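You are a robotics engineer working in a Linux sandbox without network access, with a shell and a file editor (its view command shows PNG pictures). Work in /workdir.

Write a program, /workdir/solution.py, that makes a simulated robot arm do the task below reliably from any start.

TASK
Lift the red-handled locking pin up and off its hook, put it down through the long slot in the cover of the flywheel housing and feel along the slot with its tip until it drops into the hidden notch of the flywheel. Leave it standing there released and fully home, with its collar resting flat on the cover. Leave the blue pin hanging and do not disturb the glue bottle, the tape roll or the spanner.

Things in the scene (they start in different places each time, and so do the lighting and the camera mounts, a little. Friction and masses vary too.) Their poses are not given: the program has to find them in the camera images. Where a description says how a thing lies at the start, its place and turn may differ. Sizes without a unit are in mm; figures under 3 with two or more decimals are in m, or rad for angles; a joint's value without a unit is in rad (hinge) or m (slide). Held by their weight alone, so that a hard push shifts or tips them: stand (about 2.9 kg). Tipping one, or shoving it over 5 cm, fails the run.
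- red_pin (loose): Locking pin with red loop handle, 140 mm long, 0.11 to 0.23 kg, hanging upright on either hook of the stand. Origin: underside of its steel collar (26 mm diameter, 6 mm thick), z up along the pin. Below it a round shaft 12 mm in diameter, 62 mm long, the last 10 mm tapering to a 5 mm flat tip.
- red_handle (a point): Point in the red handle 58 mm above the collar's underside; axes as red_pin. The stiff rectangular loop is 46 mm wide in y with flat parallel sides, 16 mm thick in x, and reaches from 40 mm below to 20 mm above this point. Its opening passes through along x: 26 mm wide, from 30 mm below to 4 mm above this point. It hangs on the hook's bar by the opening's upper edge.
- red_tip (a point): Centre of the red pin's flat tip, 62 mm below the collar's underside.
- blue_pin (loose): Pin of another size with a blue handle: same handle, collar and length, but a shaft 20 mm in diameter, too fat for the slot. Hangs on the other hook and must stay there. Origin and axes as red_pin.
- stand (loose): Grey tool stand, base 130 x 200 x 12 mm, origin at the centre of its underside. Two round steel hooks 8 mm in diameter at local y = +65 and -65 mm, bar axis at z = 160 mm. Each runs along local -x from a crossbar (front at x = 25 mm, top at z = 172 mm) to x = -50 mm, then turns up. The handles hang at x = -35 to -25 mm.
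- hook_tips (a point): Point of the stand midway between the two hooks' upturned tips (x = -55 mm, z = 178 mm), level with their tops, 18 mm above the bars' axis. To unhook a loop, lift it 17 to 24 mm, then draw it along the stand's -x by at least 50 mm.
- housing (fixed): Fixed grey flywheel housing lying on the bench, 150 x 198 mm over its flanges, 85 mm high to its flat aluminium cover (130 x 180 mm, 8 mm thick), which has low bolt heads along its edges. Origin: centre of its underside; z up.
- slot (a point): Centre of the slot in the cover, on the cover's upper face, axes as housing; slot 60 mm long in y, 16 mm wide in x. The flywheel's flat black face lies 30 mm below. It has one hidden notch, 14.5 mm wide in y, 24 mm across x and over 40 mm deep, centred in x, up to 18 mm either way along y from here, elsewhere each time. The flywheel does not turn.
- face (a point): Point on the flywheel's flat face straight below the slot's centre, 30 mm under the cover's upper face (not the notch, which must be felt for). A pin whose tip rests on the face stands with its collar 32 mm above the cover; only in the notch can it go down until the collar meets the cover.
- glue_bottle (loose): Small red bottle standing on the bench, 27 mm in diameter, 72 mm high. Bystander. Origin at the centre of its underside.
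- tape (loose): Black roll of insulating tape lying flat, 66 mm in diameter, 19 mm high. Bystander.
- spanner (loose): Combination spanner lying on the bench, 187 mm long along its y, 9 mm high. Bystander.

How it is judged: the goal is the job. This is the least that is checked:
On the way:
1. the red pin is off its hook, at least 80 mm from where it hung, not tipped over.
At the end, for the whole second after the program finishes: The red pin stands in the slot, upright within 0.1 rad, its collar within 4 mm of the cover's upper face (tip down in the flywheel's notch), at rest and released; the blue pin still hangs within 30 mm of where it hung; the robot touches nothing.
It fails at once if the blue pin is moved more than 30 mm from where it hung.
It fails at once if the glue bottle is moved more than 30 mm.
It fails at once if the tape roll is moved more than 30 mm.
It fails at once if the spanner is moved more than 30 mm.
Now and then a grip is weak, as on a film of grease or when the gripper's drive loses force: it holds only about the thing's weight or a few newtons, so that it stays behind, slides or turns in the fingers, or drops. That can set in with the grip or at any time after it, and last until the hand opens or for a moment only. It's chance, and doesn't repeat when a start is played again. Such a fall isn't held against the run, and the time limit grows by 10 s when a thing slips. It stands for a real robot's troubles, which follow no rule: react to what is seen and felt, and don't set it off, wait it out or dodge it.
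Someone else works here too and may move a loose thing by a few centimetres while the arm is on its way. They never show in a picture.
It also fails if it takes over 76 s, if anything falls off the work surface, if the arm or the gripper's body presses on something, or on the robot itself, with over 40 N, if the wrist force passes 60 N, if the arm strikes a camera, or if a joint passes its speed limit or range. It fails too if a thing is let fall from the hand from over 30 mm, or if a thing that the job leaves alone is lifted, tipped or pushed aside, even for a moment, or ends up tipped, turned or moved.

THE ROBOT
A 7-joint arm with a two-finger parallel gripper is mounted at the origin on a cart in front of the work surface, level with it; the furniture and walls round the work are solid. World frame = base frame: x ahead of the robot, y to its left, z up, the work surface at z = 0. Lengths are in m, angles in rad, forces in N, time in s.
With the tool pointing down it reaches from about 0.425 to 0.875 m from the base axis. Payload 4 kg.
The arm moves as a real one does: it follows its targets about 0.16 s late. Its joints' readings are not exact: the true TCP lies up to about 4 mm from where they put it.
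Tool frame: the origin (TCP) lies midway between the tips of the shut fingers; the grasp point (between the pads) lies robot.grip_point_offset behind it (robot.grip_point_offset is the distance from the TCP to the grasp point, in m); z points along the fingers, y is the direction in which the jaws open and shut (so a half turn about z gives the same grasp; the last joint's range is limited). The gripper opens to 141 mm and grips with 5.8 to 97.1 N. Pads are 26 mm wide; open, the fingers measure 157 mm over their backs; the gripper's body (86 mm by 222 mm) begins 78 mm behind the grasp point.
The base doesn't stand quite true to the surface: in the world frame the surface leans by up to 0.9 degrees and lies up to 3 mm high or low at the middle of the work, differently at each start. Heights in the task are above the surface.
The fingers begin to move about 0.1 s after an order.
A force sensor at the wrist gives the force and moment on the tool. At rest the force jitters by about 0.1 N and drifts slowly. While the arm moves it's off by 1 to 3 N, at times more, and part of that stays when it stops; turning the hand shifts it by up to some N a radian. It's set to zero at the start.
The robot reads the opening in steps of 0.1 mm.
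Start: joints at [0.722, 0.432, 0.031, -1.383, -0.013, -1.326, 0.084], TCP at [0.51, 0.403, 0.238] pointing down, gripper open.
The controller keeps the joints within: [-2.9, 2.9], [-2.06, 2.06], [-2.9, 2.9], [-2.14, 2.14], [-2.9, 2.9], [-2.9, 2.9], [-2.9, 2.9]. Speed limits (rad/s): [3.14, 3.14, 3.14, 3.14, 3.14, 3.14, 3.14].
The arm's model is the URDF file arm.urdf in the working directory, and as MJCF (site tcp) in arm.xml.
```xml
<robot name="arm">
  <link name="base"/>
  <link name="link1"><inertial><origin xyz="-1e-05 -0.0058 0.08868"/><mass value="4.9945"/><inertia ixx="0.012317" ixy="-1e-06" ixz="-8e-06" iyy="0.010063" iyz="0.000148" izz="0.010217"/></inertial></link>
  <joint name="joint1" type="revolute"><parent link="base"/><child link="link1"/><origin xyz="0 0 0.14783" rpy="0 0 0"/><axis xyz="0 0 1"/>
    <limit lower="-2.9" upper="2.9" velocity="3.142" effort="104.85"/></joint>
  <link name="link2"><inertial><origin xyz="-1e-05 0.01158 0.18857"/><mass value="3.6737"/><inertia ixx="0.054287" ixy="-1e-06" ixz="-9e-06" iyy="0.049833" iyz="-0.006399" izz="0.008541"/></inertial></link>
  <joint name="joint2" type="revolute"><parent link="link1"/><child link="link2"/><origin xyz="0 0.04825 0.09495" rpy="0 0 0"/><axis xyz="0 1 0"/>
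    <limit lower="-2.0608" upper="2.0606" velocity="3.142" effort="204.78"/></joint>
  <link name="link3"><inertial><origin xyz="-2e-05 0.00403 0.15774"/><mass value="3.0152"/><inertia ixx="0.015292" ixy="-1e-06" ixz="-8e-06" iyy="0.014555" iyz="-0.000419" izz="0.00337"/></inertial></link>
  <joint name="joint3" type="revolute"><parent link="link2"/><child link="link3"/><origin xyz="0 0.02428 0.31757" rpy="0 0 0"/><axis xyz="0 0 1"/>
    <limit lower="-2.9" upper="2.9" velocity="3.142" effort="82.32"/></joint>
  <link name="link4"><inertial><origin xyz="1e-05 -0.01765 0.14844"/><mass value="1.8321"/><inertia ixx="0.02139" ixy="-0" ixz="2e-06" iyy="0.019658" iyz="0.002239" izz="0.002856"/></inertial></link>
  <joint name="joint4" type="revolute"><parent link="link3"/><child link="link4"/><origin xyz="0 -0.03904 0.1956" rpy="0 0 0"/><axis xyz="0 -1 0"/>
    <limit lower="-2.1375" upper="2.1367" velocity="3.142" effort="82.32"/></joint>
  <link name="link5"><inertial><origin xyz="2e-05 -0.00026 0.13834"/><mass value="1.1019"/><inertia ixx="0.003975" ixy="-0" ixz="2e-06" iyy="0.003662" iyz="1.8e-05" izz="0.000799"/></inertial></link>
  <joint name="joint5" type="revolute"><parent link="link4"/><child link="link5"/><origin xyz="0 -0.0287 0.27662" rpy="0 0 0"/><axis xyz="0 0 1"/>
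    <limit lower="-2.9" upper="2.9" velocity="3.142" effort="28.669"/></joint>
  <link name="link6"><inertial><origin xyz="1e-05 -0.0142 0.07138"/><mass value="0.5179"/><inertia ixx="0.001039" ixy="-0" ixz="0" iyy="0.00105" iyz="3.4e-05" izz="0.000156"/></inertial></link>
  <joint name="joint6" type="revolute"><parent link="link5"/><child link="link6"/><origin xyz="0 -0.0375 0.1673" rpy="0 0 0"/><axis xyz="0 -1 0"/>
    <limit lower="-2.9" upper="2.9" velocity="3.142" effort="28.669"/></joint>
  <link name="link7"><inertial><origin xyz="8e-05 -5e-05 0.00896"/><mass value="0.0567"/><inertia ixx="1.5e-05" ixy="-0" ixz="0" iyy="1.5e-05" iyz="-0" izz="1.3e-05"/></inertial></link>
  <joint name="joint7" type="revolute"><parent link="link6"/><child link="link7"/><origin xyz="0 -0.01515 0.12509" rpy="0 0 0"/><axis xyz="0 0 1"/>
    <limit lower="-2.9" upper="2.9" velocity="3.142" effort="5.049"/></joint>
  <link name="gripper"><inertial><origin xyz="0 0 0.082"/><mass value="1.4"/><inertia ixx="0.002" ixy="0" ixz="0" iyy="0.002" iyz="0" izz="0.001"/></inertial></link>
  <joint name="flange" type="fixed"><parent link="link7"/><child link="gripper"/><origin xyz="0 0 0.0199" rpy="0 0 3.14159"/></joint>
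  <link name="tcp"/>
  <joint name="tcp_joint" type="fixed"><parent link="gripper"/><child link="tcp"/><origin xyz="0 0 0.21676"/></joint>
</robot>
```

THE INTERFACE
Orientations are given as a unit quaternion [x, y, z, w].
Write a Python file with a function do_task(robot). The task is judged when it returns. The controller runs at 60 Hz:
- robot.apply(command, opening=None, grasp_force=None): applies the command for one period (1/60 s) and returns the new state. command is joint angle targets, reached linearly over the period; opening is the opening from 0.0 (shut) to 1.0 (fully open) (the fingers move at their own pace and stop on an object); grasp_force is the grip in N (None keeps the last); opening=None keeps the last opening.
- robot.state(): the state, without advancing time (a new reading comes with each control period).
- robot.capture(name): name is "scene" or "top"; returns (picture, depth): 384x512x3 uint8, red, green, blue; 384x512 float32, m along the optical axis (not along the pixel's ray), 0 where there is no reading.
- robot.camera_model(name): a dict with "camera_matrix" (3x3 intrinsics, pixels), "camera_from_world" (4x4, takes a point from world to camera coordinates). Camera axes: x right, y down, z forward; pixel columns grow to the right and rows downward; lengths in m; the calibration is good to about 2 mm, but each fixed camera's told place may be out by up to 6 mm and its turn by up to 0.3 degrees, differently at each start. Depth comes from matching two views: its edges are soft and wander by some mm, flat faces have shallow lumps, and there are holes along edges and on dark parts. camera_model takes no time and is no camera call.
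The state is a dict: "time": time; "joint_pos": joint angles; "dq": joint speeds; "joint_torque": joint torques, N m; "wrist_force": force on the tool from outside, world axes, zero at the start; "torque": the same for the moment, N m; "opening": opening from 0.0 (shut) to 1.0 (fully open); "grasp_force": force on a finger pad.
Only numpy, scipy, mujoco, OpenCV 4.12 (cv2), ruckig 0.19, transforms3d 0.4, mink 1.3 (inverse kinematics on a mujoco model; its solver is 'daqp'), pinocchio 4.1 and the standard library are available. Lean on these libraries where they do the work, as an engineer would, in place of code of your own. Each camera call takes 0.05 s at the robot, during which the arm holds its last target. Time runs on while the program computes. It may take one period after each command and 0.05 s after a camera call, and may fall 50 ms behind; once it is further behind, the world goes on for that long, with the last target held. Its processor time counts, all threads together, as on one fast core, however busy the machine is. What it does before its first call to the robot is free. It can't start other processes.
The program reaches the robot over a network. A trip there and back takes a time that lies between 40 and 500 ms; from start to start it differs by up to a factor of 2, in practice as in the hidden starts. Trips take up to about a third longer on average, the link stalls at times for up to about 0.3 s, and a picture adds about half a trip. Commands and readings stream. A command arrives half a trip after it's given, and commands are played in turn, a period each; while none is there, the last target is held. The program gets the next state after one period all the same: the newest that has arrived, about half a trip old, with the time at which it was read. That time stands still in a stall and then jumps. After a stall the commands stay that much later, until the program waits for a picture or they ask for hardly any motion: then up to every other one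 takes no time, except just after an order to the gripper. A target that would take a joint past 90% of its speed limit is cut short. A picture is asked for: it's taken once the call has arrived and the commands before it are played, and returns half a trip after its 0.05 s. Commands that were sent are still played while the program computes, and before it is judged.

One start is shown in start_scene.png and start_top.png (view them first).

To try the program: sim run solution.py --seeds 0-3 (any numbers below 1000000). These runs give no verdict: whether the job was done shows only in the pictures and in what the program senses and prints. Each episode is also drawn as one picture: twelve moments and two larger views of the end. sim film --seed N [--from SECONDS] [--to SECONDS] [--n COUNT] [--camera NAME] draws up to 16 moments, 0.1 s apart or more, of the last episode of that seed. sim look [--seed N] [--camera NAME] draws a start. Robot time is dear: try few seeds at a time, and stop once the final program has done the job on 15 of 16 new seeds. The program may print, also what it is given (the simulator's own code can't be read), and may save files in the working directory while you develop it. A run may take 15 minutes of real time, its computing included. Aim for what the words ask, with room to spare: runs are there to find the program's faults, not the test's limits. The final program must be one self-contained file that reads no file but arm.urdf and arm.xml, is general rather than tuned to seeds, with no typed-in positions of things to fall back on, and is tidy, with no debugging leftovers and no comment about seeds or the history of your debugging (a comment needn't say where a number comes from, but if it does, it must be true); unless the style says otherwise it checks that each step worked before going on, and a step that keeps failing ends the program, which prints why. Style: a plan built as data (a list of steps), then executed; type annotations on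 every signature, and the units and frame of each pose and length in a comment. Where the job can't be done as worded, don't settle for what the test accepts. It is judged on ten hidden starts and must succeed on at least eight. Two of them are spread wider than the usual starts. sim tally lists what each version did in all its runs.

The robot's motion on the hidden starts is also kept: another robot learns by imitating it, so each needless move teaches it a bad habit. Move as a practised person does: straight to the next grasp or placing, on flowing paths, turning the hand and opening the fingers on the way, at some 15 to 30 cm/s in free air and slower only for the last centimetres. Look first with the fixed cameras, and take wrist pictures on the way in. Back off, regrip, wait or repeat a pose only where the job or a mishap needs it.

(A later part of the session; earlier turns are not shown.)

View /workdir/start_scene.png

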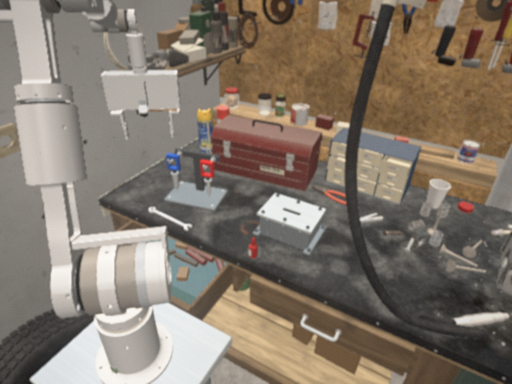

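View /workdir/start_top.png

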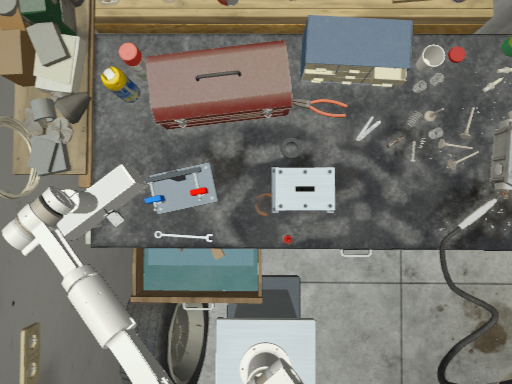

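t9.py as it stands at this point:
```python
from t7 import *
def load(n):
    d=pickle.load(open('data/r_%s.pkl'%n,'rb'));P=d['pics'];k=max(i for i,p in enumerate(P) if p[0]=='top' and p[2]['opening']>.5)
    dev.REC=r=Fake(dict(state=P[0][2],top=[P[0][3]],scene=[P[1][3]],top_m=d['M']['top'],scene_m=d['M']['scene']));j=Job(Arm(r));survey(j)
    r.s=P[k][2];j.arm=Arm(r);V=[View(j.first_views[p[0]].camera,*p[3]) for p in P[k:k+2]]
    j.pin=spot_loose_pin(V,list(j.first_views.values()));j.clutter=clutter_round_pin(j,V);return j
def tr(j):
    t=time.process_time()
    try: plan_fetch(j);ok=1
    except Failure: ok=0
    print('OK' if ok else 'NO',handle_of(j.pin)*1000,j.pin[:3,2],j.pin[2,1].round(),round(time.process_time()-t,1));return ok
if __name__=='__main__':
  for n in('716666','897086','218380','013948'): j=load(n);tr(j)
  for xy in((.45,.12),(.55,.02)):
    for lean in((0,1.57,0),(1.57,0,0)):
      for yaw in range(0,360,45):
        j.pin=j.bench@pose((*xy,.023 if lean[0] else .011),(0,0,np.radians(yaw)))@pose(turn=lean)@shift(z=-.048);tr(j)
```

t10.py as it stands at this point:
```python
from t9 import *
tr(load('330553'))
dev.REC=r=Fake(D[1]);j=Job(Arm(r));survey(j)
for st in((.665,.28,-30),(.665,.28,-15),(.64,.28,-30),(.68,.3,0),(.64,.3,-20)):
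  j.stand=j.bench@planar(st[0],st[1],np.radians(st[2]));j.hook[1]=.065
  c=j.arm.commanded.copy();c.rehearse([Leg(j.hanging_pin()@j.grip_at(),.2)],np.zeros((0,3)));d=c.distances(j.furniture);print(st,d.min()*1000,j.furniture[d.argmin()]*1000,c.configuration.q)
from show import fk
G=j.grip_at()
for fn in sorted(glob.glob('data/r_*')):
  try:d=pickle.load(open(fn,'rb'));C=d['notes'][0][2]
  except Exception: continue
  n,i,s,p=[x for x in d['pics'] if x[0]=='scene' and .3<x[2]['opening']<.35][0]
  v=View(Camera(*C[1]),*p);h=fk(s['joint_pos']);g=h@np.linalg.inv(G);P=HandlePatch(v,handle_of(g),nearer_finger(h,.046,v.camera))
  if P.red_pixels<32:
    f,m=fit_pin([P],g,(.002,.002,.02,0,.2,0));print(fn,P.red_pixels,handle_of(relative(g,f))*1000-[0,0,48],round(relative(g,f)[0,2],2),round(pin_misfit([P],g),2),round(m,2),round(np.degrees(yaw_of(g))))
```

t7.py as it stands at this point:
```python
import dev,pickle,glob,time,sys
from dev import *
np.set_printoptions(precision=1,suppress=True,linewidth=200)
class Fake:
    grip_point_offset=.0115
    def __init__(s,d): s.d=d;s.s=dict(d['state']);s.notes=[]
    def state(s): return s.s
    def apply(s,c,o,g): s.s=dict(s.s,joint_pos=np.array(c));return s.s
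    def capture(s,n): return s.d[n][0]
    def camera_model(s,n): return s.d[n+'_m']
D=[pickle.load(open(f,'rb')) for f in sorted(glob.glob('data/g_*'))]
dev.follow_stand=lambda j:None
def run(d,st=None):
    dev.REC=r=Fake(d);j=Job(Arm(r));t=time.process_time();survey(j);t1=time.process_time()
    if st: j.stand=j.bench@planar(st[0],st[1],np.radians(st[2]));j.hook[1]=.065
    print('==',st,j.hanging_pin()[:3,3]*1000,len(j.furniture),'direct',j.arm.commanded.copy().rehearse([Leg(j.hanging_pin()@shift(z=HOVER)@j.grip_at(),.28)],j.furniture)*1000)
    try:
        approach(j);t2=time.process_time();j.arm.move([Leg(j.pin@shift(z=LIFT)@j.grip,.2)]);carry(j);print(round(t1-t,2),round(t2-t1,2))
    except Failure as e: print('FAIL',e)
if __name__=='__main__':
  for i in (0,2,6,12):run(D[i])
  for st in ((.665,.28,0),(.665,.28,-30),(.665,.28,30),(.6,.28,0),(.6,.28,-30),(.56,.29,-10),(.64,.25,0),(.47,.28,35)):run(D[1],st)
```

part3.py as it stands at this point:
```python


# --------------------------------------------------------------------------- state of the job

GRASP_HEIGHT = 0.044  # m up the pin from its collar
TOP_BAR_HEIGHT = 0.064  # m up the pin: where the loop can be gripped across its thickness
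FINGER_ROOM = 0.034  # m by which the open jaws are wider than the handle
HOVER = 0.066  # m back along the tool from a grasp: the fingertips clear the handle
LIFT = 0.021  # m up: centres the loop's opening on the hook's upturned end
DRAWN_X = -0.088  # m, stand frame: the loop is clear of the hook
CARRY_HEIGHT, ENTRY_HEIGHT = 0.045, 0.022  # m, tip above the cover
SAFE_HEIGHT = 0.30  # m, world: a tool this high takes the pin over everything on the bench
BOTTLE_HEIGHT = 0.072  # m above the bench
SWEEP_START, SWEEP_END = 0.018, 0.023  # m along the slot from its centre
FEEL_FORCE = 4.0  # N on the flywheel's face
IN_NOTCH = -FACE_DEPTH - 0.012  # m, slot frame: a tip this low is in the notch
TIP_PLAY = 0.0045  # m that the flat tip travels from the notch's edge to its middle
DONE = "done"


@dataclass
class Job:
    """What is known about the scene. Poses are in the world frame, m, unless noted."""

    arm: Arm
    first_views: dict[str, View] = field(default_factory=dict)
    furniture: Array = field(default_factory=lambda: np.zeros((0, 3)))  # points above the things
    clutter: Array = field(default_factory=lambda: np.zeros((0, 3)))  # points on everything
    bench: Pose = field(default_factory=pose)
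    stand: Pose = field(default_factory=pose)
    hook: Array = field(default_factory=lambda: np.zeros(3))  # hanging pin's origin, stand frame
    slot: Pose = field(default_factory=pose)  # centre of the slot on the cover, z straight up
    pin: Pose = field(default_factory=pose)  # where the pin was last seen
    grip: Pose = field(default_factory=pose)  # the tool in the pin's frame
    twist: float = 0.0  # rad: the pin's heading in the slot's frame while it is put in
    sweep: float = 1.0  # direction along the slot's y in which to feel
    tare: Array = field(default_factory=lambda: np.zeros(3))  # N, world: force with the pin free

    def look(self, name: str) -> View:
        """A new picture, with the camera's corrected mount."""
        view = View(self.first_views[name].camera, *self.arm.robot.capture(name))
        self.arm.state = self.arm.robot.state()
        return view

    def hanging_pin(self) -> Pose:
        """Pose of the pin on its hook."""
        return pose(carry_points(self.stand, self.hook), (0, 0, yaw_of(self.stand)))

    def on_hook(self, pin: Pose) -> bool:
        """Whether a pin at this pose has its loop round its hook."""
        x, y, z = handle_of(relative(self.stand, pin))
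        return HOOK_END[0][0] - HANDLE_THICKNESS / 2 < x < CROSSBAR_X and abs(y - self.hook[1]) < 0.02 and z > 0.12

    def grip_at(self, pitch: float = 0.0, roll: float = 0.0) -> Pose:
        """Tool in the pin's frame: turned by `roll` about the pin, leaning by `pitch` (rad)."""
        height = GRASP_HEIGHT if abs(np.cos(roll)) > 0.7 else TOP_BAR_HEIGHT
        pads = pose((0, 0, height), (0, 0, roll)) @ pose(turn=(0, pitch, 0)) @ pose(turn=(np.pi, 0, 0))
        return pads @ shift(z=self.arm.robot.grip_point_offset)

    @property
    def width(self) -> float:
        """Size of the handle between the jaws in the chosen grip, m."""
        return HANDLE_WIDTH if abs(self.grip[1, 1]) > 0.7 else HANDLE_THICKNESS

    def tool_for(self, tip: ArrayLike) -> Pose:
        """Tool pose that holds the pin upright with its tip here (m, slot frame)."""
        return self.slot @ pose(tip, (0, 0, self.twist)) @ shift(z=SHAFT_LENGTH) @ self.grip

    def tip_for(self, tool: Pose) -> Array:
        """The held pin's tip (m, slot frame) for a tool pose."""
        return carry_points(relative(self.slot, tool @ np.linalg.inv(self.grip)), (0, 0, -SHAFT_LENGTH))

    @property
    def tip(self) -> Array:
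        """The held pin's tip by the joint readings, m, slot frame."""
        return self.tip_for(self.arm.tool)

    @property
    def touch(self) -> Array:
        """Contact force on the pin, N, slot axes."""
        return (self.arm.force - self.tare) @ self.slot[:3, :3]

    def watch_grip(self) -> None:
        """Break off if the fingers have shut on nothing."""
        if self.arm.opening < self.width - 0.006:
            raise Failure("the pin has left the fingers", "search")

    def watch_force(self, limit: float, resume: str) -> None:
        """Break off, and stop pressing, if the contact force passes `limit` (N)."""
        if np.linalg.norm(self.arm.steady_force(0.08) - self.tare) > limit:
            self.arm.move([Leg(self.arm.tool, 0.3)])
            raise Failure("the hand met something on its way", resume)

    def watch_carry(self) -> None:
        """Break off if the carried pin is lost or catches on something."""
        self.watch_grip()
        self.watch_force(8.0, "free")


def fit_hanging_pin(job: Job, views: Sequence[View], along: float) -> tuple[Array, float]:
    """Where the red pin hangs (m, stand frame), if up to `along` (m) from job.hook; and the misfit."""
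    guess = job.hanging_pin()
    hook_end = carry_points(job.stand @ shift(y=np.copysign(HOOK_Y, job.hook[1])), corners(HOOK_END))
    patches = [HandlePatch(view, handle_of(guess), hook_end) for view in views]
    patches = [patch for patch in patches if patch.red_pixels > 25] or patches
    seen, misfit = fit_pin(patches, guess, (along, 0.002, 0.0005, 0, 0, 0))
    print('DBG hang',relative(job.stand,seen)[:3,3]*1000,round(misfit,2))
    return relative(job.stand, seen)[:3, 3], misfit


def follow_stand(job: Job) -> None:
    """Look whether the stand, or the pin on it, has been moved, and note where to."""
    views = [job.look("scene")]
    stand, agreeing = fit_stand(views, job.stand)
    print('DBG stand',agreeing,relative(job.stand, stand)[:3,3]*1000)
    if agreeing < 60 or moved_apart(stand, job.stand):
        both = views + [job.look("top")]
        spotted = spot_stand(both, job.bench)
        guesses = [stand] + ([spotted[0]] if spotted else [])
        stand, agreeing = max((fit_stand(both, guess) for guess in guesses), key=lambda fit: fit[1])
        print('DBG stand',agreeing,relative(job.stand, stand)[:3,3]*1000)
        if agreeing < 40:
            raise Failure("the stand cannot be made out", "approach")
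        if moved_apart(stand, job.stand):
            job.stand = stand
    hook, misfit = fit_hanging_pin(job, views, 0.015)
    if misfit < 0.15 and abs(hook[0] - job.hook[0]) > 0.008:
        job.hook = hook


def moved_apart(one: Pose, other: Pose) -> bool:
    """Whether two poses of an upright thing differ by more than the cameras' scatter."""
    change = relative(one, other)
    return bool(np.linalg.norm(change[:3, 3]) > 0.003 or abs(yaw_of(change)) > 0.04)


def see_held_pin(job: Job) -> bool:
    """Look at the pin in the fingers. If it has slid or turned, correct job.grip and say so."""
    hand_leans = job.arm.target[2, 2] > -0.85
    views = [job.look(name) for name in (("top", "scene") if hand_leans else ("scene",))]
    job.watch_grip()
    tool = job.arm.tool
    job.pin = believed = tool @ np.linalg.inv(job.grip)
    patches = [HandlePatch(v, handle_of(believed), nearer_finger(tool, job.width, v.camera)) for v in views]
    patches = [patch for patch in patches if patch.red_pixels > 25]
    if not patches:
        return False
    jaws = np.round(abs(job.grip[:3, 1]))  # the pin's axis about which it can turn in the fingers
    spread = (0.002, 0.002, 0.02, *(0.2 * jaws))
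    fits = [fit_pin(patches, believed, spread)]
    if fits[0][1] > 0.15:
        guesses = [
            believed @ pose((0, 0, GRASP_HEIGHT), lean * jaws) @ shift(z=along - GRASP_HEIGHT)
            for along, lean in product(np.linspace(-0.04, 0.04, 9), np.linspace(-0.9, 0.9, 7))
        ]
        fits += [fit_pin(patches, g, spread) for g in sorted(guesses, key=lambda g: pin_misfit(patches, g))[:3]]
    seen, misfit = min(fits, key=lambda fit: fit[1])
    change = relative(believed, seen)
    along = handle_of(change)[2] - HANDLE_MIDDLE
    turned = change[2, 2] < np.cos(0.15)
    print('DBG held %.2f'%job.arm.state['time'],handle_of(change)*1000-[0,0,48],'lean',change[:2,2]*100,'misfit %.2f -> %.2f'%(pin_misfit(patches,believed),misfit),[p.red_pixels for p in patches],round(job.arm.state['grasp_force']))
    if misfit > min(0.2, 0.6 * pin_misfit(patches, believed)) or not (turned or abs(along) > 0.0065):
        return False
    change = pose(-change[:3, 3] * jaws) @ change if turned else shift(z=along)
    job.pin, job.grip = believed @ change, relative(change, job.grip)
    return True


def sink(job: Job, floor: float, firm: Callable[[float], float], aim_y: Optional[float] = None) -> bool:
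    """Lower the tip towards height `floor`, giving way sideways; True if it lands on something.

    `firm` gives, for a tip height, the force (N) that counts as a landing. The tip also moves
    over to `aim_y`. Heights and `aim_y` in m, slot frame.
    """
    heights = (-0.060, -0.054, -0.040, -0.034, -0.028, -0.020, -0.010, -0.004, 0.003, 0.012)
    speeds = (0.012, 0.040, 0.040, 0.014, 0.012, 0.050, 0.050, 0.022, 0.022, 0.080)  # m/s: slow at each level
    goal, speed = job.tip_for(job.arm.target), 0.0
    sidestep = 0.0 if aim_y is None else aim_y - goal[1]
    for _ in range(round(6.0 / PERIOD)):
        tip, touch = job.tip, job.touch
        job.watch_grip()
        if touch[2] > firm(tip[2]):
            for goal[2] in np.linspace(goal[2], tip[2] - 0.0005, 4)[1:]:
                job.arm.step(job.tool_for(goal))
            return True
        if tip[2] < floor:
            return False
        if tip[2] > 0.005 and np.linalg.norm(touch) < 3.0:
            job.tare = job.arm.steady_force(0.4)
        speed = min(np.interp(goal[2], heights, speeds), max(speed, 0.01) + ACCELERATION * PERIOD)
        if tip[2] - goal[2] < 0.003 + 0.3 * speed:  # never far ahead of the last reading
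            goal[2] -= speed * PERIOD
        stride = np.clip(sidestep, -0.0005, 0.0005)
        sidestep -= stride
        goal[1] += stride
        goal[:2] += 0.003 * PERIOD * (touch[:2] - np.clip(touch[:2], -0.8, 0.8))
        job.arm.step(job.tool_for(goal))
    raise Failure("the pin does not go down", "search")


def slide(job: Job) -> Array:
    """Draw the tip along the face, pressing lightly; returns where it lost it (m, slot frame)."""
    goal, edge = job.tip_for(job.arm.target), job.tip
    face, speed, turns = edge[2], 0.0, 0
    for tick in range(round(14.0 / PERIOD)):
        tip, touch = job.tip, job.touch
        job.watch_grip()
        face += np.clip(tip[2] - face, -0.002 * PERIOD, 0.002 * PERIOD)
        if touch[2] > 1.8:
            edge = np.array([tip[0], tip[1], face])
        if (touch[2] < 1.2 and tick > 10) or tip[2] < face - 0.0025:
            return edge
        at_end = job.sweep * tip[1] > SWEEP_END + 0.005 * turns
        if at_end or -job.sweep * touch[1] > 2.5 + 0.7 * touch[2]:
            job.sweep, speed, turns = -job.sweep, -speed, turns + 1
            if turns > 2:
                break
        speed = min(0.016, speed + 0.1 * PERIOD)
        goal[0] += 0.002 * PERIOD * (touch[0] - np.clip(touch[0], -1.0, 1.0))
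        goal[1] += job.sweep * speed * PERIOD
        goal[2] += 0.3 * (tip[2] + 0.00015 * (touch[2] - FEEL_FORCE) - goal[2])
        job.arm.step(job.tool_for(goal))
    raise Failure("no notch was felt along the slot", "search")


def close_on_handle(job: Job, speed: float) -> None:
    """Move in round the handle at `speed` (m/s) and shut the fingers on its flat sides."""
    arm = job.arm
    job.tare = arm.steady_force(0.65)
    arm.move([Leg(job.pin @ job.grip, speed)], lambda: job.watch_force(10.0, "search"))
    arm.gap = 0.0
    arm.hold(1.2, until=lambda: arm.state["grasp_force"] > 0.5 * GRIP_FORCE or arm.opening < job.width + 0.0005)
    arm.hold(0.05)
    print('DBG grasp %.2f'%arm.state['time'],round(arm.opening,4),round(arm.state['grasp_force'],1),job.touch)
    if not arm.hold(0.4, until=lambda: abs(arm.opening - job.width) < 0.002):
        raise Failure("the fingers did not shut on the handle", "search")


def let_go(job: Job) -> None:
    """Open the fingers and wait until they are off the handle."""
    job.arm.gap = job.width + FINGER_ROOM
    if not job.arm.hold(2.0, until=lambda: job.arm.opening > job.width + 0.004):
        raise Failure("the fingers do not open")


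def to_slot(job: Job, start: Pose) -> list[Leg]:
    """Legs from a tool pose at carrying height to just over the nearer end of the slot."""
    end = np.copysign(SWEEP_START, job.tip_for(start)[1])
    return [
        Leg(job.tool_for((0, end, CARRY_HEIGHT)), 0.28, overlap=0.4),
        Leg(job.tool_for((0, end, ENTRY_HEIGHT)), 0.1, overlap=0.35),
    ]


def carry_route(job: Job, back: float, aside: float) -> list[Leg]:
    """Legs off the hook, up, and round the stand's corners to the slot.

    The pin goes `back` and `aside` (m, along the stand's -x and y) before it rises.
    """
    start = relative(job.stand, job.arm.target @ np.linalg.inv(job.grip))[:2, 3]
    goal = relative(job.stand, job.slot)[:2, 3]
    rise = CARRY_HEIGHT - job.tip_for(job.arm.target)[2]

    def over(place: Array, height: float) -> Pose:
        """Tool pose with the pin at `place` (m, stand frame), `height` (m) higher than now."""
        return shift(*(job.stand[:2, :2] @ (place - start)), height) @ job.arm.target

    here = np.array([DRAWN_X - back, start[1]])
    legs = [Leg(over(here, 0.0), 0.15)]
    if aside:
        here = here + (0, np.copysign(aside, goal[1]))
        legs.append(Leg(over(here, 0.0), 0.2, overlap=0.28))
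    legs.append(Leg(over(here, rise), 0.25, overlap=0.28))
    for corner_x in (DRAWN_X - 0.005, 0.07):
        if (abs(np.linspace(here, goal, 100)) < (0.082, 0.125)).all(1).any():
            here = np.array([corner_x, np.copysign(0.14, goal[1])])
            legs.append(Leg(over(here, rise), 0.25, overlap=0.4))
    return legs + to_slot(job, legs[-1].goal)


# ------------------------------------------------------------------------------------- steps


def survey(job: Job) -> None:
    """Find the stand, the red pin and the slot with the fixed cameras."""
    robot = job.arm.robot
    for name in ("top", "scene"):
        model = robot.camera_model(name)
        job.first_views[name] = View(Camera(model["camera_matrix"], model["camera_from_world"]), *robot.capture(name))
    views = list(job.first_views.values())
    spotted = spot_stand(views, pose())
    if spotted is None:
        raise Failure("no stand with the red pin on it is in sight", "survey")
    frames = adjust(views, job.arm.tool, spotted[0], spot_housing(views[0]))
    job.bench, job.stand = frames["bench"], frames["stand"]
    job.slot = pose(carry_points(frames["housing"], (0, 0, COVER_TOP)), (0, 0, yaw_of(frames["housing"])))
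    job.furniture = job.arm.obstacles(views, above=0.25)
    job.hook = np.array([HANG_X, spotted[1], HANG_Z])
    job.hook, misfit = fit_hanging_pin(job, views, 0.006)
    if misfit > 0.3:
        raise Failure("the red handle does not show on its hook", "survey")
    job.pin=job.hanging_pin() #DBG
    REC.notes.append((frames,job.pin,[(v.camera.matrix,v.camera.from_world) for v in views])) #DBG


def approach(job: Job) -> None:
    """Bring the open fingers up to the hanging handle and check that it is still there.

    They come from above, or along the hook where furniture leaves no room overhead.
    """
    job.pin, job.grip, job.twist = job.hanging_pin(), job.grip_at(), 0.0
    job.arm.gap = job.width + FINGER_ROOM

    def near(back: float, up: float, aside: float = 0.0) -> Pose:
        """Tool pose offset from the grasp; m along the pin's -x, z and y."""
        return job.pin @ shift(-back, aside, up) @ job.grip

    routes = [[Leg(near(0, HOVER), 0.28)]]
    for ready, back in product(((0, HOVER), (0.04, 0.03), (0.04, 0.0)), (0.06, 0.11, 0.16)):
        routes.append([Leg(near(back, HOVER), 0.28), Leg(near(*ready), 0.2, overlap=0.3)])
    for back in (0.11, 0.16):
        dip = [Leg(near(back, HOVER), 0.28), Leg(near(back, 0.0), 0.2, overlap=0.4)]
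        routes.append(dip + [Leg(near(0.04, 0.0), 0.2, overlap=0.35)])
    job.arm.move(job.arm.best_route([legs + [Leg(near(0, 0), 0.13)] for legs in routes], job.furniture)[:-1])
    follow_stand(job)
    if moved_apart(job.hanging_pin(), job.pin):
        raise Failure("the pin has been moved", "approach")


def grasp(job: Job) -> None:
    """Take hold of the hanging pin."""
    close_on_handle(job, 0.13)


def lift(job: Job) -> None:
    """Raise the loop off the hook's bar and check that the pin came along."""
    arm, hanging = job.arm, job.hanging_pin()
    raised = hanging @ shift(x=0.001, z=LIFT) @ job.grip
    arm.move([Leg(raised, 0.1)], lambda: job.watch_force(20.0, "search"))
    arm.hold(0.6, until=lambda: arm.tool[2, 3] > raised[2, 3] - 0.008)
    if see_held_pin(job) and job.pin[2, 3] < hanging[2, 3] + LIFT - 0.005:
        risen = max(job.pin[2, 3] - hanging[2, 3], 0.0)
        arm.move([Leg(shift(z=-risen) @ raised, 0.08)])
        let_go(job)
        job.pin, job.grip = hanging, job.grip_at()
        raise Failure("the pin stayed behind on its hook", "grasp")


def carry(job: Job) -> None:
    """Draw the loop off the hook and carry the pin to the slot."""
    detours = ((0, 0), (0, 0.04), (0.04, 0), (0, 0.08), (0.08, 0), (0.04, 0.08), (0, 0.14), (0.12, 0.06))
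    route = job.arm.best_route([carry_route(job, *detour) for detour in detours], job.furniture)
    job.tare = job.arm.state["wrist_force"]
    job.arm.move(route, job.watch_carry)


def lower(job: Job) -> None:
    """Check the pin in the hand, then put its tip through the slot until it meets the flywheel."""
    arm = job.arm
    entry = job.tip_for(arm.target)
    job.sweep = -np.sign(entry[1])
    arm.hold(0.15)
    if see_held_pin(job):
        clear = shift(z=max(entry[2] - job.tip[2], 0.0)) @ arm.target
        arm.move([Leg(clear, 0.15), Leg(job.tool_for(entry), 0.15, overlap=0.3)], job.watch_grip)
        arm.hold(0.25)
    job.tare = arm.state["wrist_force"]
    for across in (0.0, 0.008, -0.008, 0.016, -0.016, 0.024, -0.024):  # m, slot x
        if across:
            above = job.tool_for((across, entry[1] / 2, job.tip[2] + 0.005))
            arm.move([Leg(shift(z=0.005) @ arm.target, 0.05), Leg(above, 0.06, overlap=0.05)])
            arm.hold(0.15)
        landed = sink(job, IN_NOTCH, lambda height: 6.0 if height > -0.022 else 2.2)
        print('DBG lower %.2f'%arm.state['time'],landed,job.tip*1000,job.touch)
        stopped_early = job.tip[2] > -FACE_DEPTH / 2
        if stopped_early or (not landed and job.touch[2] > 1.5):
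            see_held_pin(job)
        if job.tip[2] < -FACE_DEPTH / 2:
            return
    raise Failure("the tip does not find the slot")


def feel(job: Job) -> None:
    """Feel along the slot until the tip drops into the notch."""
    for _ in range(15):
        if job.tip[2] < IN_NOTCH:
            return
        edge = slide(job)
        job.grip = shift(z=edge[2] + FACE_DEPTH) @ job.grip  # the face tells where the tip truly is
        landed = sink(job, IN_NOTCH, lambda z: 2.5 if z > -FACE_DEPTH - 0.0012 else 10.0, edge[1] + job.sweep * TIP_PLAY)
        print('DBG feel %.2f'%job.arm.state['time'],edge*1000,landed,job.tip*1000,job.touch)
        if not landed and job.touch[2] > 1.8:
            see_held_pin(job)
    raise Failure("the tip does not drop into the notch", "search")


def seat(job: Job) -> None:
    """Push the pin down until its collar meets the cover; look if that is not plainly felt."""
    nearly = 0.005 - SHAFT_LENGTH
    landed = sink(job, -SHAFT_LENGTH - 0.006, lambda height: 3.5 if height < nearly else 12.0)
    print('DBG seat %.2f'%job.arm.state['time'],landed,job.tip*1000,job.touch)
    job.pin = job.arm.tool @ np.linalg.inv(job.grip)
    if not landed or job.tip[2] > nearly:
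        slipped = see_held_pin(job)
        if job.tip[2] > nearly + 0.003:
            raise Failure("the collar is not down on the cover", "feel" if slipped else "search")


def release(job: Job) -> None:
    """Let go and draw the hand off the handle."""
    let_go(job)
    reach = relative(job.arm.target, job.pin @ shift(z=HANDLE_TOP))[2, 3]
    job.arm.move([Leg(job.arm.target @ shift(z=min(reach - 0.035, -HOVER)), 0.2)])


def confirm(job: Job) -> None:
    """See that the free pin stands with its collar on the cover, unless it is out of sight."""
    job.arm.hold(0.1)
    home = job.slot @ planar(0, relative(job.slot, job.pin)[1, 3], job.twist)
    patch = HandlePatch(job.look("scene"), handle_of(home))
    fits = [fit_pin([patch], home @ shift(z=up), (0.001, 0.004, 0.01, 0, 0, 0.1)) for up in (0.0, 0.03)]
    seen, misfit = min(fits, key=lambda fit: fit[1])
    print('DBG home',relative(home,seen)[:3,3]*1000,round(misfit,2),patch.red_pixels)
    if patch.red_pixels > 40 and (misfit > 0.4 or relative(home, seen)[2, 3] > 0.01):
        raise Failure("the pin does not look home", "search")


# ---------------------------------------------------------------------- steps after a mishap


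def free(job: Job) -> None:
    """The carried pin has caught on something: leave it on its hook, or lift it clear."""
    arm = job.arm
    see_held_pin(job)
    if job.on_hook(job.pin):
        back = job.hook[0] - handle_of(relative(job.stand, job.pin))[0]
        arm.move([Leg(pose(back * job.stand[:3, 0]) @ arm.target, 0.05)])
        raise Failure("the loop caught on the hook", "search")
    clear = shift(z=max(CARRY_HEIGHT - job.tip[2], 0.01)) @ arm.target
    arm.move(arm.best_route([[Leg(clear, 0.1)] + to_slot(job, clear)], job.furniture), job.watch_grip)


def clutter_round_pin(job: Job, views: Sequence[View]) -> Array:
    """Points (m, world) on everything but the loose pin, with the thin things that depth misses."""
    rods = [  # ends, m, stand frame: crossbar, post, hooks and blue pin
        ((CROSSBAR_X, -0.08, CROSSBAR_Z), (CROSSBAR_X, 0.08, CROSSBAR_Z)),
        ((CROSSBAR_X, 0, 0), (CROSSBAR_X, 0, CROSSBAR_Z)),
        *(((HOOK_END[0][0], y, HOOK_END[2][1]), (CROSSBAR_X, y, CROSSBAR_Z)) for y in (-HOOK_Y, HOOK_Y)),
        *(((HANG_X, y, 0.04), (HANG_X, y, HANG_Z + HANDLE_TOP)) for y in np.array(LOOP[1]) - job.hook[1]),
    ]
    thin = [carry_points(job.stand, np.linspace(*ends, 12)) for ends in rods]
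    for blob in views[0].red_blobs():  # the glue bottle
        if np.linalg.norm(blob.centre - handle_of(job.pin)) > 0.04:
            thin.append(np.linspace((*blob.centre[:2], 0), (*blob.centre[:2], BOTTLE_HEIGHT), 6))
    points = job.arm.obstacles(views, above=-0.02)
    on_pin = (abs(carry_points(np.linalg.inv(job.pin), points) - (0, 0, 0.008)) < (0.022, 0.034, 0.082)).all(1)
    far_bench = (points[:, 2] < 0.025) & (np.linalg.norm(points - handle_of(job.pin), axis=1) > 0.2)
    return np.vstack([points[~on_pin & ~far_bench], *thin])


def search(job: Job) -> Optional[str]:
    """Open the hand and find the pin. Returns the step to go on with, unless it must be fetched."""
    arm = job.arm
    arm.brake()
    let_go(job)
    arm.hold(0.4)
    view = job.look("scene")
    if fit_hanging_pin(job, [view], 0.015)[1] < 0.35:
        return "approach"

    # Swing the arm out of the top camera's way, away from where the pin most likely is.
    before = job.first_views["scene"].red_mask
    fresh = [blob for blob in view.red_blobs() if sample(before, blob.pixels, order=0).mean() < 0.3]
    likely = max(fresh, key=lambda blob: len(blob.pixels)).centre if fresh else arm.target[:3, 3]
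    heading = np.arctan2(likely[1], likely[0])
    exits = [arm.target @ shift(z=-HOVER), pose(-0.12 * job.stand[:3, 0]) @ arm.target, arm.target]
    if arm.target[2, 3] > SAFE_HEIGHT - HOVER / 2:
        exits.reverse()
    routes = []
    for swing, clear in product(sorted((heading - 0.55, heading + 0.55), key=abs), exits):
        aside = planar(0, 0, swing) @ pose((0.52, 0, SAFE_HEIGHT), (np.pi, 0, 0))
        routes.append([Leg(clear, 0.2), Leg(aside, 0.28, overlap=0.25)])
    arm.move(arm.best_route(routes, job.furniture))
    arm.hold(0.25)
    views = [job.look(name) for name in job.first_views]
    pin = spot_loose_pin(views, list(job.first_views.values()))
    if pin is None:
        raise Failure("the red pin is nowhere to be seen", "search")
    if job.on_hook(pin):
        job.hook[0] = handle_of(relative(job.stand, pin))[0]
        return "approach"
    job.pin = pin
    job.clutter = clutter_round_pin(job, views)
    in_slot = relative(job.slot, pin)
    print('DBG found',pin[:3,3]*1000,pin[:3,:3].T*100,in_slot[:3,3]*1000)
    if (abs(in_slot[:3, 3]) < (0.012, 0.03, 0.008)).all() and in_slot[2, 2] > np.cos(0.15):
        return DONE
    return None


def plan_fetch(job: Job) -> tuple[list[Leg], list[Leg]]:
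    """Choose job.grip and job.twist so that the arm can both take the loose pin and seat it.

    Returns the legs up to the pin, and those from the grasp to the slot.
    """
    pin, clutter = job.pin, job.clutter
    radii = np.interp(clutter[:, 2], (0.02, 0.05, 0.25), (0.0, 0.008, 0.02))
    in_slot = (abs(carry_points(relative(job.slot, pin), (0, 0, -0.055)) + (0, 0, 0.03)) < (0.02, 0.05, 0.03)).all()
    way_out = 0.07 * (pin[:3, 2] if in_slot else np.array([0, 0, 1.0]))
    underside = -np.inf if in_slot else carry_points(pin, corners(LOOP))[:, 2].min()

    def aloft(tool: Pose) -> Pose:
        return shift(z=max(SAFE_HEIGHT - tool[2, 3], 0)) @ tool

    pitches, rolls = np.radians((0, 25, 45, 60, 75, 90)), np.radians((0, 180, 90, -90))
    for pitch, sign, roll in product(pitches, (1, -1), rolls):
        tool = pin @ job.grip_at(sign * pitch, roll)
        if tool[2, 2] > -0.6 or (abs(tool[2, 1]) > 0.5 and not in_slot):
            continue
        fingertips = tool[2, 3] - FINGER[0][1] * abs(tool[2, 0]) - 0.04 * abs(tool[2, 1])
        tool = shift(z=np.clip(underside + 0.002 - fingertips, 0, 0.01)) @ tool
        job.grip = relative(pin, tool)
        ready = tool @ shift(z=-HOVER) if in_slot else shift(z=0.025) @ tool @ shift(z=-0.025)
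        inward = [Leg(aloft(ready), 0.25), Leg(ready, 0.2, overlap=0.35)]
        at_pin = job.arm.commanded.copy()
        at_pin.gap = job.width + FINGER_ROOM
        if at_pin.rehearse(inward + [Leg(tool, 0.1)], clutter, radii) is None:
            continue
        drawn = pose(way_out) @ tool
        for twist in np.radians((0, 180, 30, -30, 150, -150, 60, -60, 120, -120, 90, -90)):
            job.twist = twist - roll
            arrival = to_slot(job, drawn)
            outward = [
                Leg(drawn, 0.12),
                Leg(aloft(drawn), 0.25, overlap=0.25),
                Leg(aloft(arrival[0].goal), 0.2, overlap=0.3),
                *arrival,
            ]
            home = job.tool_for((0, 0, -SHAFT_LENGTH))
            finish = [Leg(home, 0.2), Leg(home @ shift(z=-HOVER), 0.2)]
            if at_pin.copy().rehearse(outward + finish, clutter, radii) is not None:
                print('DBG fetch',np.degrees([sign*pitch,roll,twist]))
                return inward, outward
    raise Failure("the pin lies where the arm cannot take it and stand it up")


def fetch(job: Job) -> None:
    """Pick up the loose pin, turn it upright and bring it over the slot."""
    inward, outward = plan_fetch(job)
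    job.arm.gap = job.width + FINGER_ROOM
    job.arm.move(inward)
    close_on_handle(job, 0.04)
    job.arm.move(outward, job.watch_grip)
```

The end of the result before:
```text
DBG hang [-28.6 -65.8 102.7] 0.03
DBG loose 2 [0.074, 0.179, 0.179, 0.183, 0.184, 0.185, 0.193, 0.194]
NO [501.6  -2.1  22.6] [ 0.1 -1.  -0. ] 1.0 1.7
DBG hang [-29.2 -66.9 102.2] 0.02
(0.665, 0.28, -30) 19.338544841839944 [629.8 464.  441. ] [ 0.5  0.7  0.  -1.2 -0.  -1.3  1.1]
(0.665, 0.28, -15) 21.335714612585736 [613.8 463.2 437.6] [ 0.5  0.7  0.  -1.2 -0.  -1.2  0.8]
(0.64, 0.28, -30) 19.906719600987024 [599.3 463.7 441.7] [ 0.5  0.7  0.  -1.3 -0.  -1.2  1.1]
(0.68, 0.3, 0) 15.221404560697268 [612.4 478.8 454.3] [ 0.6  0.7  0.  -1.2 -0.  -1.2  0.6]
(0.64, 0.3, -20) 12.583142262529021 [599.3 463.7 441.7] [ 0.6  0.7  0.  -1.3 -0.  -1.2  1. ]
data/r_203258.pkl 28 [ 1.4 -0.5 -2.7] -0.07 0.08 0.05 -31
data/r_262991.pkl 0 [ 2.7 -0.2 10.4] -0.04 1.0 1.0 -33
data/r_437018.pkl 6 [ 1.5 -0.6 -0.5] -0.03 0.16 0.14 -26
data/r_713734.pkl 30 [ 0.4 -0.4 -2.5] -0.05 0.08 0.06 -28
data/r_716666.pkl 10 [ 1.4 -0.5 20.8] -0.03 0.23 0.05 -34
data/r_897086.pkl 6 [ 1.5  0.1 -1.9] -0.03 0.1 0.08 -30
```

```bash
cd /workdir; python - <<'E'
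s=open('part3.py').read()
a="    job.arm.move(job.arm.best_route([legs + "
s=s.replace(a,'''    for aside in np.copysign((0.07, 0.14), relative(job.pin, job.slot)[1, 3]):
        dip = [Leg(near(0.12, HOVER, aside), 0.28), Leg(near(0.08, 0.0, aside), 0.2, overlap=0.4)]
        routes.append(dip + [Leg(near(0.06, 0.0), 0.2, overlap=0.35)])
'''+a)
open('part3.py','w').write(s)
E
cat part1.py part2.py part3.py part4.py rec.py > dev.py
cat > t10.py <<'E'
from t9 import *
for st in((.665,.28,-30),(.665,.28,-15),(.68,.3,0),(.64,.3,-20)): run(D[1],st)
j=load('330553');o=Chain.rehearse
def rh(s,l,c,r=0):
    x=o(s,l,c,r);d=s.distances(c)-r
    if len(l)<4 or 1:print(len(l),x is not None,s.tool[:3,3]*1000,round(d.min()*1000),c[d.argmin()]*1000,s.configuration.q)
    return x
Chain.rehearse=rh;tr(j)
E
python t10.py | grep -v hang | cut -c1-160 | head -70
```

```text
Traceback (most recent call last):
  File "/workdir/t10.py", line 2, in <module>
    for st in((.665,.28,-30),(.665,.28,-15),(.68,.3,0),(.64,.3,-20)): run(D[1],st)
                                                                      ~~~^^^^^^^^^
  File "/workdir/t7.py", line 16, in run
    print('==',st,j.hanging_pin()[:3,3]*1000,len(j.furniture),'direct',j.arm.commanded.copy().rehearse([Leg(j.hanging_pin()@shift(z=HOVER)@j.grip_at(),.28)],j.furniture)*1000)
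                                                                       ~~~~~~~~~~~~~~~~~~~~~~~~~~~~~~~~~~~~~~~~~~~~~~~~~~~~~~~~~~~~~~~~~~~~~~~~~~~~~~~~~~~~~~~~~~~~~~~~~~^~~~~
TypeError: unsupported operand type(s) for *: 'NoneType' and 'int'
```

```bash
cd /workdir; sed -i "s/,'direct',.*$/)/" t7.py; python t10.py | grep -v hang | cut -c1-160 | head -70
```

```text
== (0.665, 0.28, -30) [671.4 350.7 103. ] 1714
DBG route 13 4 [37, 40, 45, 50, 53, 50, 42, 29, 21, 33, 42, 46, 49, 57, 65, 64, 55, 47, 45, 45, 29, 13]
DBG route 6 7 [27, 25, 23, 14, 7, 8, 17, 24, 24, 24, 29, 43, 57, 63, 61, 59, 60, 67, 81, 98, 117, 137]
0.33 0.37
== (0.665, 0.28, -15) [652.8 350.2 102.9] 1714
DBG route 13 18 [37, 41, 49, 57, 60, 55, 48, 58, 73, 83, 86, 90, 93, 88, 76, 61, 50, 45, 45, 41, 30, 27]
DBG route 6 24 [30, 29, 26, 24, 24, 24, 24, 24, 24, 33, 49, 66, 81, 88, 87, 86, 87, 95, 110, 129, 149, 169]
0.3 0.46
== (0.68, 0.3, 0) [650.  364.8 102.9] 1714
DBG route 11 12 [37, 39, 44, 50, 55, 55, 54, 52, 53, 59, 57, 48, 39, 34, 30, 28, 28, 28, 28, 28, 28, 19]
DBG route 6 22 [22, 24, 24, 24, 24, 24, 24, 24, 24, 31, 47, 64, 80, 88, 88, 87, 89, 97, 114, 139, 167, 195]
0.31 0.48
== (0.64, 0.3, -20) [634.  370.9 102.8] 1714
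DBG route 13 4 [37, 41, 49, 58, 64, 64, 58, 50, 52, 58, 62, 66, 72, 74, 68, 57, 49, 46, 45, 29, 13, 5]
DBG route 6 5 [13, 12, 9, 6, 5, 7, 19, 24, 24, 24, 33, 46, 60, 66, 65, 63, 64, 72, 88, 106, 126, 145]
0.3 0.49
DBG loose 2 [0.074, 0.179, 0.179, 0.183, 0.184, 0.185, 0.193, 0.194]
3 False [468.8 169.5 301.1] 148 [529.1 223.  176.8] [ 0.1 -0.   0.2 -1.8  0.2 -1.2 -0.6]
3 True [501.9  -9.7  14.3] 4 [460.7 -32.6  59.6] [-0.4  0.7  0.  -1.7  0.7 -1.3  0.7]
7 False [501.9  -9.7  32.5] 2 [460.7 -32.6  59.6] [-0.4  0.7  0.  -1.7  0.7 -1.3  0.7]
7 False [501.9  -9.7  32.5] 2 [460.7 -32.6  59.6] [-0.4  0.7  0.  -1.7  0.7 -1.3  0.7]
7 False [501.9  -9.7  32.5] 2 [460.7 -32.6  59.6] [-0.4  0.7  0.  -1.7  0.7 -1.3  0.7]
7 False [501.9  -9.7  32.5] 2 [460.7 -32.6  59.6] [-0.4  0.7  0.  -1.7  0.7 -1.3  0.7]
7 False [501.9  -9.7  32.5] 2 [460.7 -32.6  59.6] [-0.4  0.7  0.  -1.7  0.7 -1.3  0.7]
7 False [501.9  -9.7  32.5] 2 [460.7 -32.6  59.6] [-0.4  0.7  0.  -1.7  0.7 -1.3  0.7]
7 False [501.9  -9.7  32.5] 2 [460.7 -32.6  59.6] [-0.4  0.7  0.  -1.7  0.7 -1.3  0.7]
7 False [501.9  -9.7  32.5] 2 [460.7 -32.6  59.6] [-0.4  0.7  0.  -1.7  0.7 -1.3  0.7]
7 False [501.9  -9.7  32.5] 2 [460.7 -32.6  59.6] [-0.4  0.7  0.  -1.7  0.7 -1.3  0.7]
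7 False [501.9  -9.7  32.5] 2 [460.7 -32.6  59.6] [-0.4  0.7  0.  -1.7  0.7 -1.3  0.7]
7 False [501.9  -9.7  32.5] 2 [460.7 -32.6  59.6] [-0.4  0.7  0.  -1.7  0.7 -1.3  0.7]
7 False [501.9  -9.7  32.5] 2 [460.7 -32.6  59.6] [-0.4  0.7  0.  -1.7  0.7 -1.3  0.7]
3 False [474.3 143.5 300.7] 156 [529.1 223.  176.8] [-0.1  0.   0.3 -1.8  0.2 -1.3 -0.7]
3 True [502.1 -12.   12.4] 2 [460.7 -32.6  59.6] [-0.3  0.6  0.  -1.8  0.6 -1.1  0.8]
7 False [502.1 -12.   30.6] 2 [460.7 -32.6  59.6] [-0.3  0.6  0.  -1.8  0.6 -1.1  0.9]
7 False [502.1 -12.   30.6] 2 [460.7 -32.6  59.6] [-0.3  0.6  0.  -1.8  0.6 -1.1  0.9]
7 False [502.1 -12.   30.6] 2 [460.7 -32.6  59.6] [-0.3  0.6  0.  -1.8  0.6 -1.1  0.9]
7 False [502.1 -12.   30.6] 2 [460.7 -32.6  59.6] [-0.3  0.6  0.  -1.8  0.6 -1.1  0.9]
7 False [502.1 -12.   30.6] 2 [460.7 -32.6  59.6] [-0.3  0.6  0.  -1.8  0.6 -1.1  0.9]
7 False [502.1 -12.   30.6] 2 [460.7 -32.6  59.6] [-0.3  0.6  0.  -1.8  0.6 -1.1  0.9]
7 False [502.1 -12.   30.6] 2 [460.7 -32.6  59.6] [-0.3  0.6  0.  -1.8  0.6 -1.1  0.9]
7 False [502.1 -12.   30.6] 2 [460.7 -32.6  59.6] [-0.3  0.6  0.  -1.8  0.6 -1.1  0.9]
7 False [502.1 -12.   30.6] 2 [460.7 -32.6  59.6] [-0.3  0.6  0.  -1.8  0.6 -1.1  0.9]
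7 False [502.1 -12.   30.6] 2 [460.7 -32.6  59.6] [-0.3  0.6  0.  -1.8  0.6 -1.1  0.9]
7 False [502.1 -12.   30.6] 2 [460.7 -32.6  59.6] [-0.3  0.6  0.  -1.8  0.6 -1.1  0.9]
7 False [502.1 -12.   30.6] 2 [460.7 -32.6  59.6] [-0.3  0.6  0.  -1.8  0.6 -1.1  0.9]
3 True [502.2 -14.7  11.1] 2 [460.7 -32.6  59.6] [-0.7  0.4  0.7 -2.   0.  -0.8 -1.7]
7 False [502.2 -14.7  29.4] 2 [460.7 -32.6  59.6] [-0.7  0.4  0.7 -2.   0.  -0.8 -1.7]
7 False [502.2 -14.7  29.4] 2 [460.7 -32.6  59.6] [-0.7  0.4  0.7 -2.   0.  -0.8 -1.7]
7 False [502.2 -14.7  29.4] 2 [460.7 -32.6  59.6] [-0.7  0.4  0.7 -2.   0.  -0.8 -1.7]
7 False [502.2 -14.7  29.4] 2 [460.7 -32.6  59.6] [-0.7  0.4  0.7 -2.   0.  -0.8 -1.7]
7 False [502.2 -14.7  29.4] 2 [460.7 -32.6  59.6] [-0.7  0.4  0.7 -2.   0.  -0.8 -1.7]
7 False [502.2 -14.7  29.4] 2 [460.7 -32.6  59.6] [-0.7  0.4  0.7 -2.   0.  -0.8 -1.7]
7 False [502.2 -14.7  29.4] 2 [460.7 -32.6  59.6] [-0.7  0.4  0.7 -2.   0.  -0.8 -1.7]
7 False [502.2 -14.7  29.4] 2 [460.7 -32.6  59.6] [-0.7  0.4  0.7 -2.   0.  -0.8 -1.7]
7 False [502.2 -14.7  29.4] 2 [460.7 -32.6  59.6] [-0.7  0.4  0.7 -2.   0.  -0.8 -1.7]
7 False [502.2 -14.7  29.4] 2 [460.7 -32.6  59.6] [-0.7  0.4  0.7 -2.   0.  -0.8 -1.7]
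7 False [502.2 -14.7  29.4] 2 [460.7 -32.6  59.6] [-0.7  0.4  0.7 -2.   0.  -0.8 -1.7]
7 False [502.2 -14.7  29.4] 2 [460.7 -32.6  59.6] [-0.7  0.4  0.7 -2.   0.  -0.8 -1.7]
3 True [502.2 -14.7  11.1] 2 [460.7 -32.6  59.6] [-0.1  0.5  0.  -1.9  0.4 -0.9  1.1]
7 False [502.2 -14.7  29.4] 2 [460.7 -32.6  59.6] [-0.1  0.5  0.  -1.9  0.4 -0.9  1.1]
7 False [502.2 -14.7  29.4] 2 [460.7 -32.6  59.6] [-0.1  0.5  0.  -1.9  0.4 -0.9  1.1]
7 False [502.2 -14.7  29.4] 2 [460.7 -32.6  59.6] [-0.1  0.5  0.  -1.9  0.4 -0.9  1.1]
7 False [502.2 -14.7  29.4] 2 [460.7 -32.6  59.6] [-0.1  0.5  0.  -1.9  0.4 -0.9  1.1]
7 False [502.2 -14.7  29.4] 2 [460.7 -32.6  59.6] [-0.1  0.5  0.  -1.9  0.4 -0.9  1.1]
7 False [502.2 -14.7  29.4] 2 [460.7 -32.6  59.6] [-0.1  0.5  0.  -1.9  0.4 -0.9  1.1]
7 False [502.2 -14.7  29.4] 2 [460.7 -32.6  59.6] [-0.1  0.5  0.  -1.9  0.4 -0.9  1.1]
7 False [502.2 -14.7  29.4] 2 [460.7 -32.6  59.6] [-0.1  0.5  0.  -1.9  0.4 -0.9  1.1]
7 False [502.2 -14.7  29.4] 2 [460.7 -32.6  59.6] [-0.1  0.5  0.  -1.9  0.4 -0.9  1.1]
7 False [502.2 -14.7  29.4] 2 [460.7 -32.6  59.6] [-0.1  0.5  0.  -1.9  0.4 -0.9  1.1]
7 False [502.2 -14.7  29.4] 2 [460.7 -32.6  59.6] [-0.1  0.5  0.  -1.9  0.4 -0.9  1.1]
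```

```bash
cd /workdir; python - <<'E'
def rep(a,b):
    global s
    assert a in s,a
    s=s.replace(a,b)
s=open('part3.py').read()
rep("(0.02, 0.05, 0.25), (0.0, 0.008, 0.02)","(0.02, 0.08, 0.25), (0.0, 0.006, 0.02)")
rep("def carry_route(job: Job, back: float, aside: float)","def carry_route(job: Job, raised: Pose, back: float = 0.0, aside: float = 0.0)")
rep('"""Legs off the hook, up,','"""Legs from the tool pose `raised` off the hook, up,')
rep("relative(job.stand, job.arm.target @ np","relative(job.stand, raised @ np");rep("CARRY_HEIGHT - job.tip_for(job.arm.target)[2]","CARRY_HEIGHT - job.tip_for(raised)[2]");rep("height) @ job.arm.target","height) @ raised")
rep("""    route = job.arm.best_route([carry_route(job, *detour) for detour in detours], job.furniture)""","""    routes = [carry_route(job, job.arm.target, *detour) for detour in detours]
    route = job.arm.best_route(routes, job.furniture)""")
rep("    job.pin, job.grip, job.twist = job.hanging_pin(), job.grip_at(), 0.0\n","    job.pin, job.twist = job.hanging_pin(), 0.0\n    choose_grip(job)\n")
rep("    arm, hanging = job.arm, job.hanging_pin()\n","    arm, hanging, grip = job.arm, job.pin, job.grip\n");rep("hanging, job.grip_at()","hanging, grip")
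rep("# ------------------------------------------------------------------------------------- steps",'''def choose_grip(job: Job) -> None:
    """Set job.grip for the hanging pin: straight down, or leaning if the way runs near the base."""
    for pitch in (0.0, 0.1, 0.2, 0.3, 0.4):
        job.grip = job.grip_at(pitch)
        raised = job.pin @ shift(z=LIFT) @ job.grip
        legs = [Leg(job.pin @ job.grip, 0.28), Leg(raised, 0.1), *carry_route(job, raised, back=0.01)]
        legs.append(Leg(job.tool_for((0, 0, -SHAFT_LENGTH)), 0.2))
        if job.arm.commanded.copy().rehearse(legs, np.zeros((0, 3))) is not None:
            print('DBG pitch',pitch)
            return
    raise Failure("the pin or the slot is out of reach")


# ------------------------------------------------------------------------------------- steps''')
open('part3.py','w').write(s)
E
cat part1.py part2.py part3.py part4.py rec.py > dev.py
cat > t11.py <<'E'
from t7 import *
import io,contextlib,copy
dev.REC=r=Fake(D[0]);j=Job(Arm(r));survey(j)
rods=np.vstack([np.linspace(a,b,20) for a,b in[((.033,-.08,.165),(.033,.08,.165)),((-.055,.065,.175),(.03,.065,.16)),((-.055,-.065,.175),(.03,-.065,.16))]])
for x,y,yaw,hy in product((.46,.68),(.08,.3),(-40,0,40),(-.065,.065)):
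    j.arm=Arm(Fake(D[0]));j.stand=j.bench@planar(x,y,np.radians(yaw));j.hook[:2]=-.03,hy;o=io.StringIO();E=[];C=[]
    blue=np.array([(-.03,-hy+a,z) for a in(-.023,0,.023) for z in np.linspace(.12,.18,5)]+[(-.03,-hy,z) for z in np.linspace(.04,.12,5)]);ob=carry_points(j.stand,np.vstack([rods,blue]))
    def w():
        E.append(np.linalg.norm((j.arm.commanded.tool-j.arm.target)[:3,3]));p=j.arm.target@np.linalg.inv(j.grip);L=carry_points(np.linalg.inv(p),ob)
        C.append(min(np.linalg.norm(L-np.clip(L,(-.013,-.031,.018),(.013,.031,.12)),axis=1).min(),np.linalg.norm(L-np.clip(L,(-.01,-.01,-.062),(.01,.01,.02)),axis=1).min()))
    j.watch_carry=w
    try:
        with contextlib.redirect_stdout(o): approach(j);j.arm.move([Leg(j.pin@shift(z=LIFT)@j.grip,.2)]);carry(j)
        print(x,y,yaw,hy,[l.split('[')[0][4:] for l in o.getvalue().splitlines()],'ik %.1f'%(max(E)*1e3),'stand %.0f'%(min(C[40:])*1e3))
    except Failure as e: print(x,y,yaw,hy,'FAIL',e,o.getvalue()[:40])
E
python t11.py
```

```text
DBG hang [-30.6 -66.9 102.2] 0.02
0.46 0.08 -40 -0.065 ['pitch 0.1', 'route 0 28 ', 'route 0 276 '] ik 0.2 stand 19
0.46 0.08 -40 0.065 ['pitch 0.0', 'route 0 28 ', 'route 0 160 '] ik 2.5 stand 19
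0.46 0.08 0 -0.065 ['pitch 0.0', 'route 0 28 ', 'route 0 282 '] ik 0.3 stand 19
0.46 0.08 0 0.065 ['pitch 0.0', 'route 0 28 ', 'route 0 204 '] ik 0.1 stand 19
0.46 0.08 40 -0.065 ['pitch 0.0', 'route 0 28 ', 'route 0 245 '] ik 0.0 stand 20
0.46 0.08 40 0.065 ['pitch 0.0', 'route 0 28 ', 'route 0 293 '] ik 0.3 stand 20
0.46 0.3 -40 -0.065 ['pitch 0.0', 'route 0 28 ', 'route 0 119 '] ik 0.0 stand 19
0.46 0.3 -40 0.065 ['pitch 0.0', 'route 4 28 ', 'route 0 22 '] ik 0.0 stand 19
0.46 0.3 0 -0.065 ['pitch 0.0', 'route 0 28 ', 'route 0 133 '] ik 0.0 stand 19
0.46 0.3 0 0.065 ['pitch 0.0', 'route 0 28 ', 'route 0 102 '] ik 0.0 stand 19
0.46 0.3 40 -0.065 ['pitch 0.0', 'route 0 28 ', 'route 0 163 '] ik 0.0 stand 20
0.46 0.3 40 0.065 ['pitch 0.0', 'route 0 28 ', 'route 0 159 '] ik 0.0 stand 20
0.68 0.08 -40 -0.065 ['pitch 0.0', 'route 0 26 ', 'route 0 226 '] ik 0.1 stand 19
0.68 0.08 -40 0.065 ['pitch 0.0', 'route 13 28 ', 'route 0 133 '] ik 0.1 stand 19
0.68 0.08 0 -0.065 ['pitch 0.0', 'route 0 28 ', 'route 0 245 '] ik 0.0 stand 19
0.68 0.08 0 0.065 ['pitch 0.0', 'route 1 28 ', 'route 0 167 '] ik 0.0 stand 19
0.68 0.08 40 -0.065 ['pitch 0.0', 'route 0 28 ', 'route 0 245 '] ik 0.0 stand 20
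0.68 0.08 40 0.065 ['pitch 0.0', 'route 0 28 ', 'route 0 216 '] ik 0.0 stand 20
0.68 0.3 -40 -0.065 ['pitch 0.0', 'route 13 28 ', 'route 1 37 '] ik 0.0 stand 19
0.68 0.3 -40 0.065 FAIL there is no clear way for the arm DBG pitch 0.0

0.68 0.3 0 -0.065 ['pitch 0.0', 'route 2 28 ', 'route 0 77 '] ik 0.0 stand 19
0.68 0.3 0 0.065 ['pitch 0.0', 'route 11 10 ', 'route 6 22 '] ik 0.0 stand 19
0.68 0.3 40 -0.065 ['pitch 0.0', 'route 1 28 ', 'route 0 99 '] ik 0.0 stand 20
0.68 0.3 40 0.065 ['pitch 0.0', 'route 4 28 ', 'route 0 21 '] ik 0.0 stand 20
```

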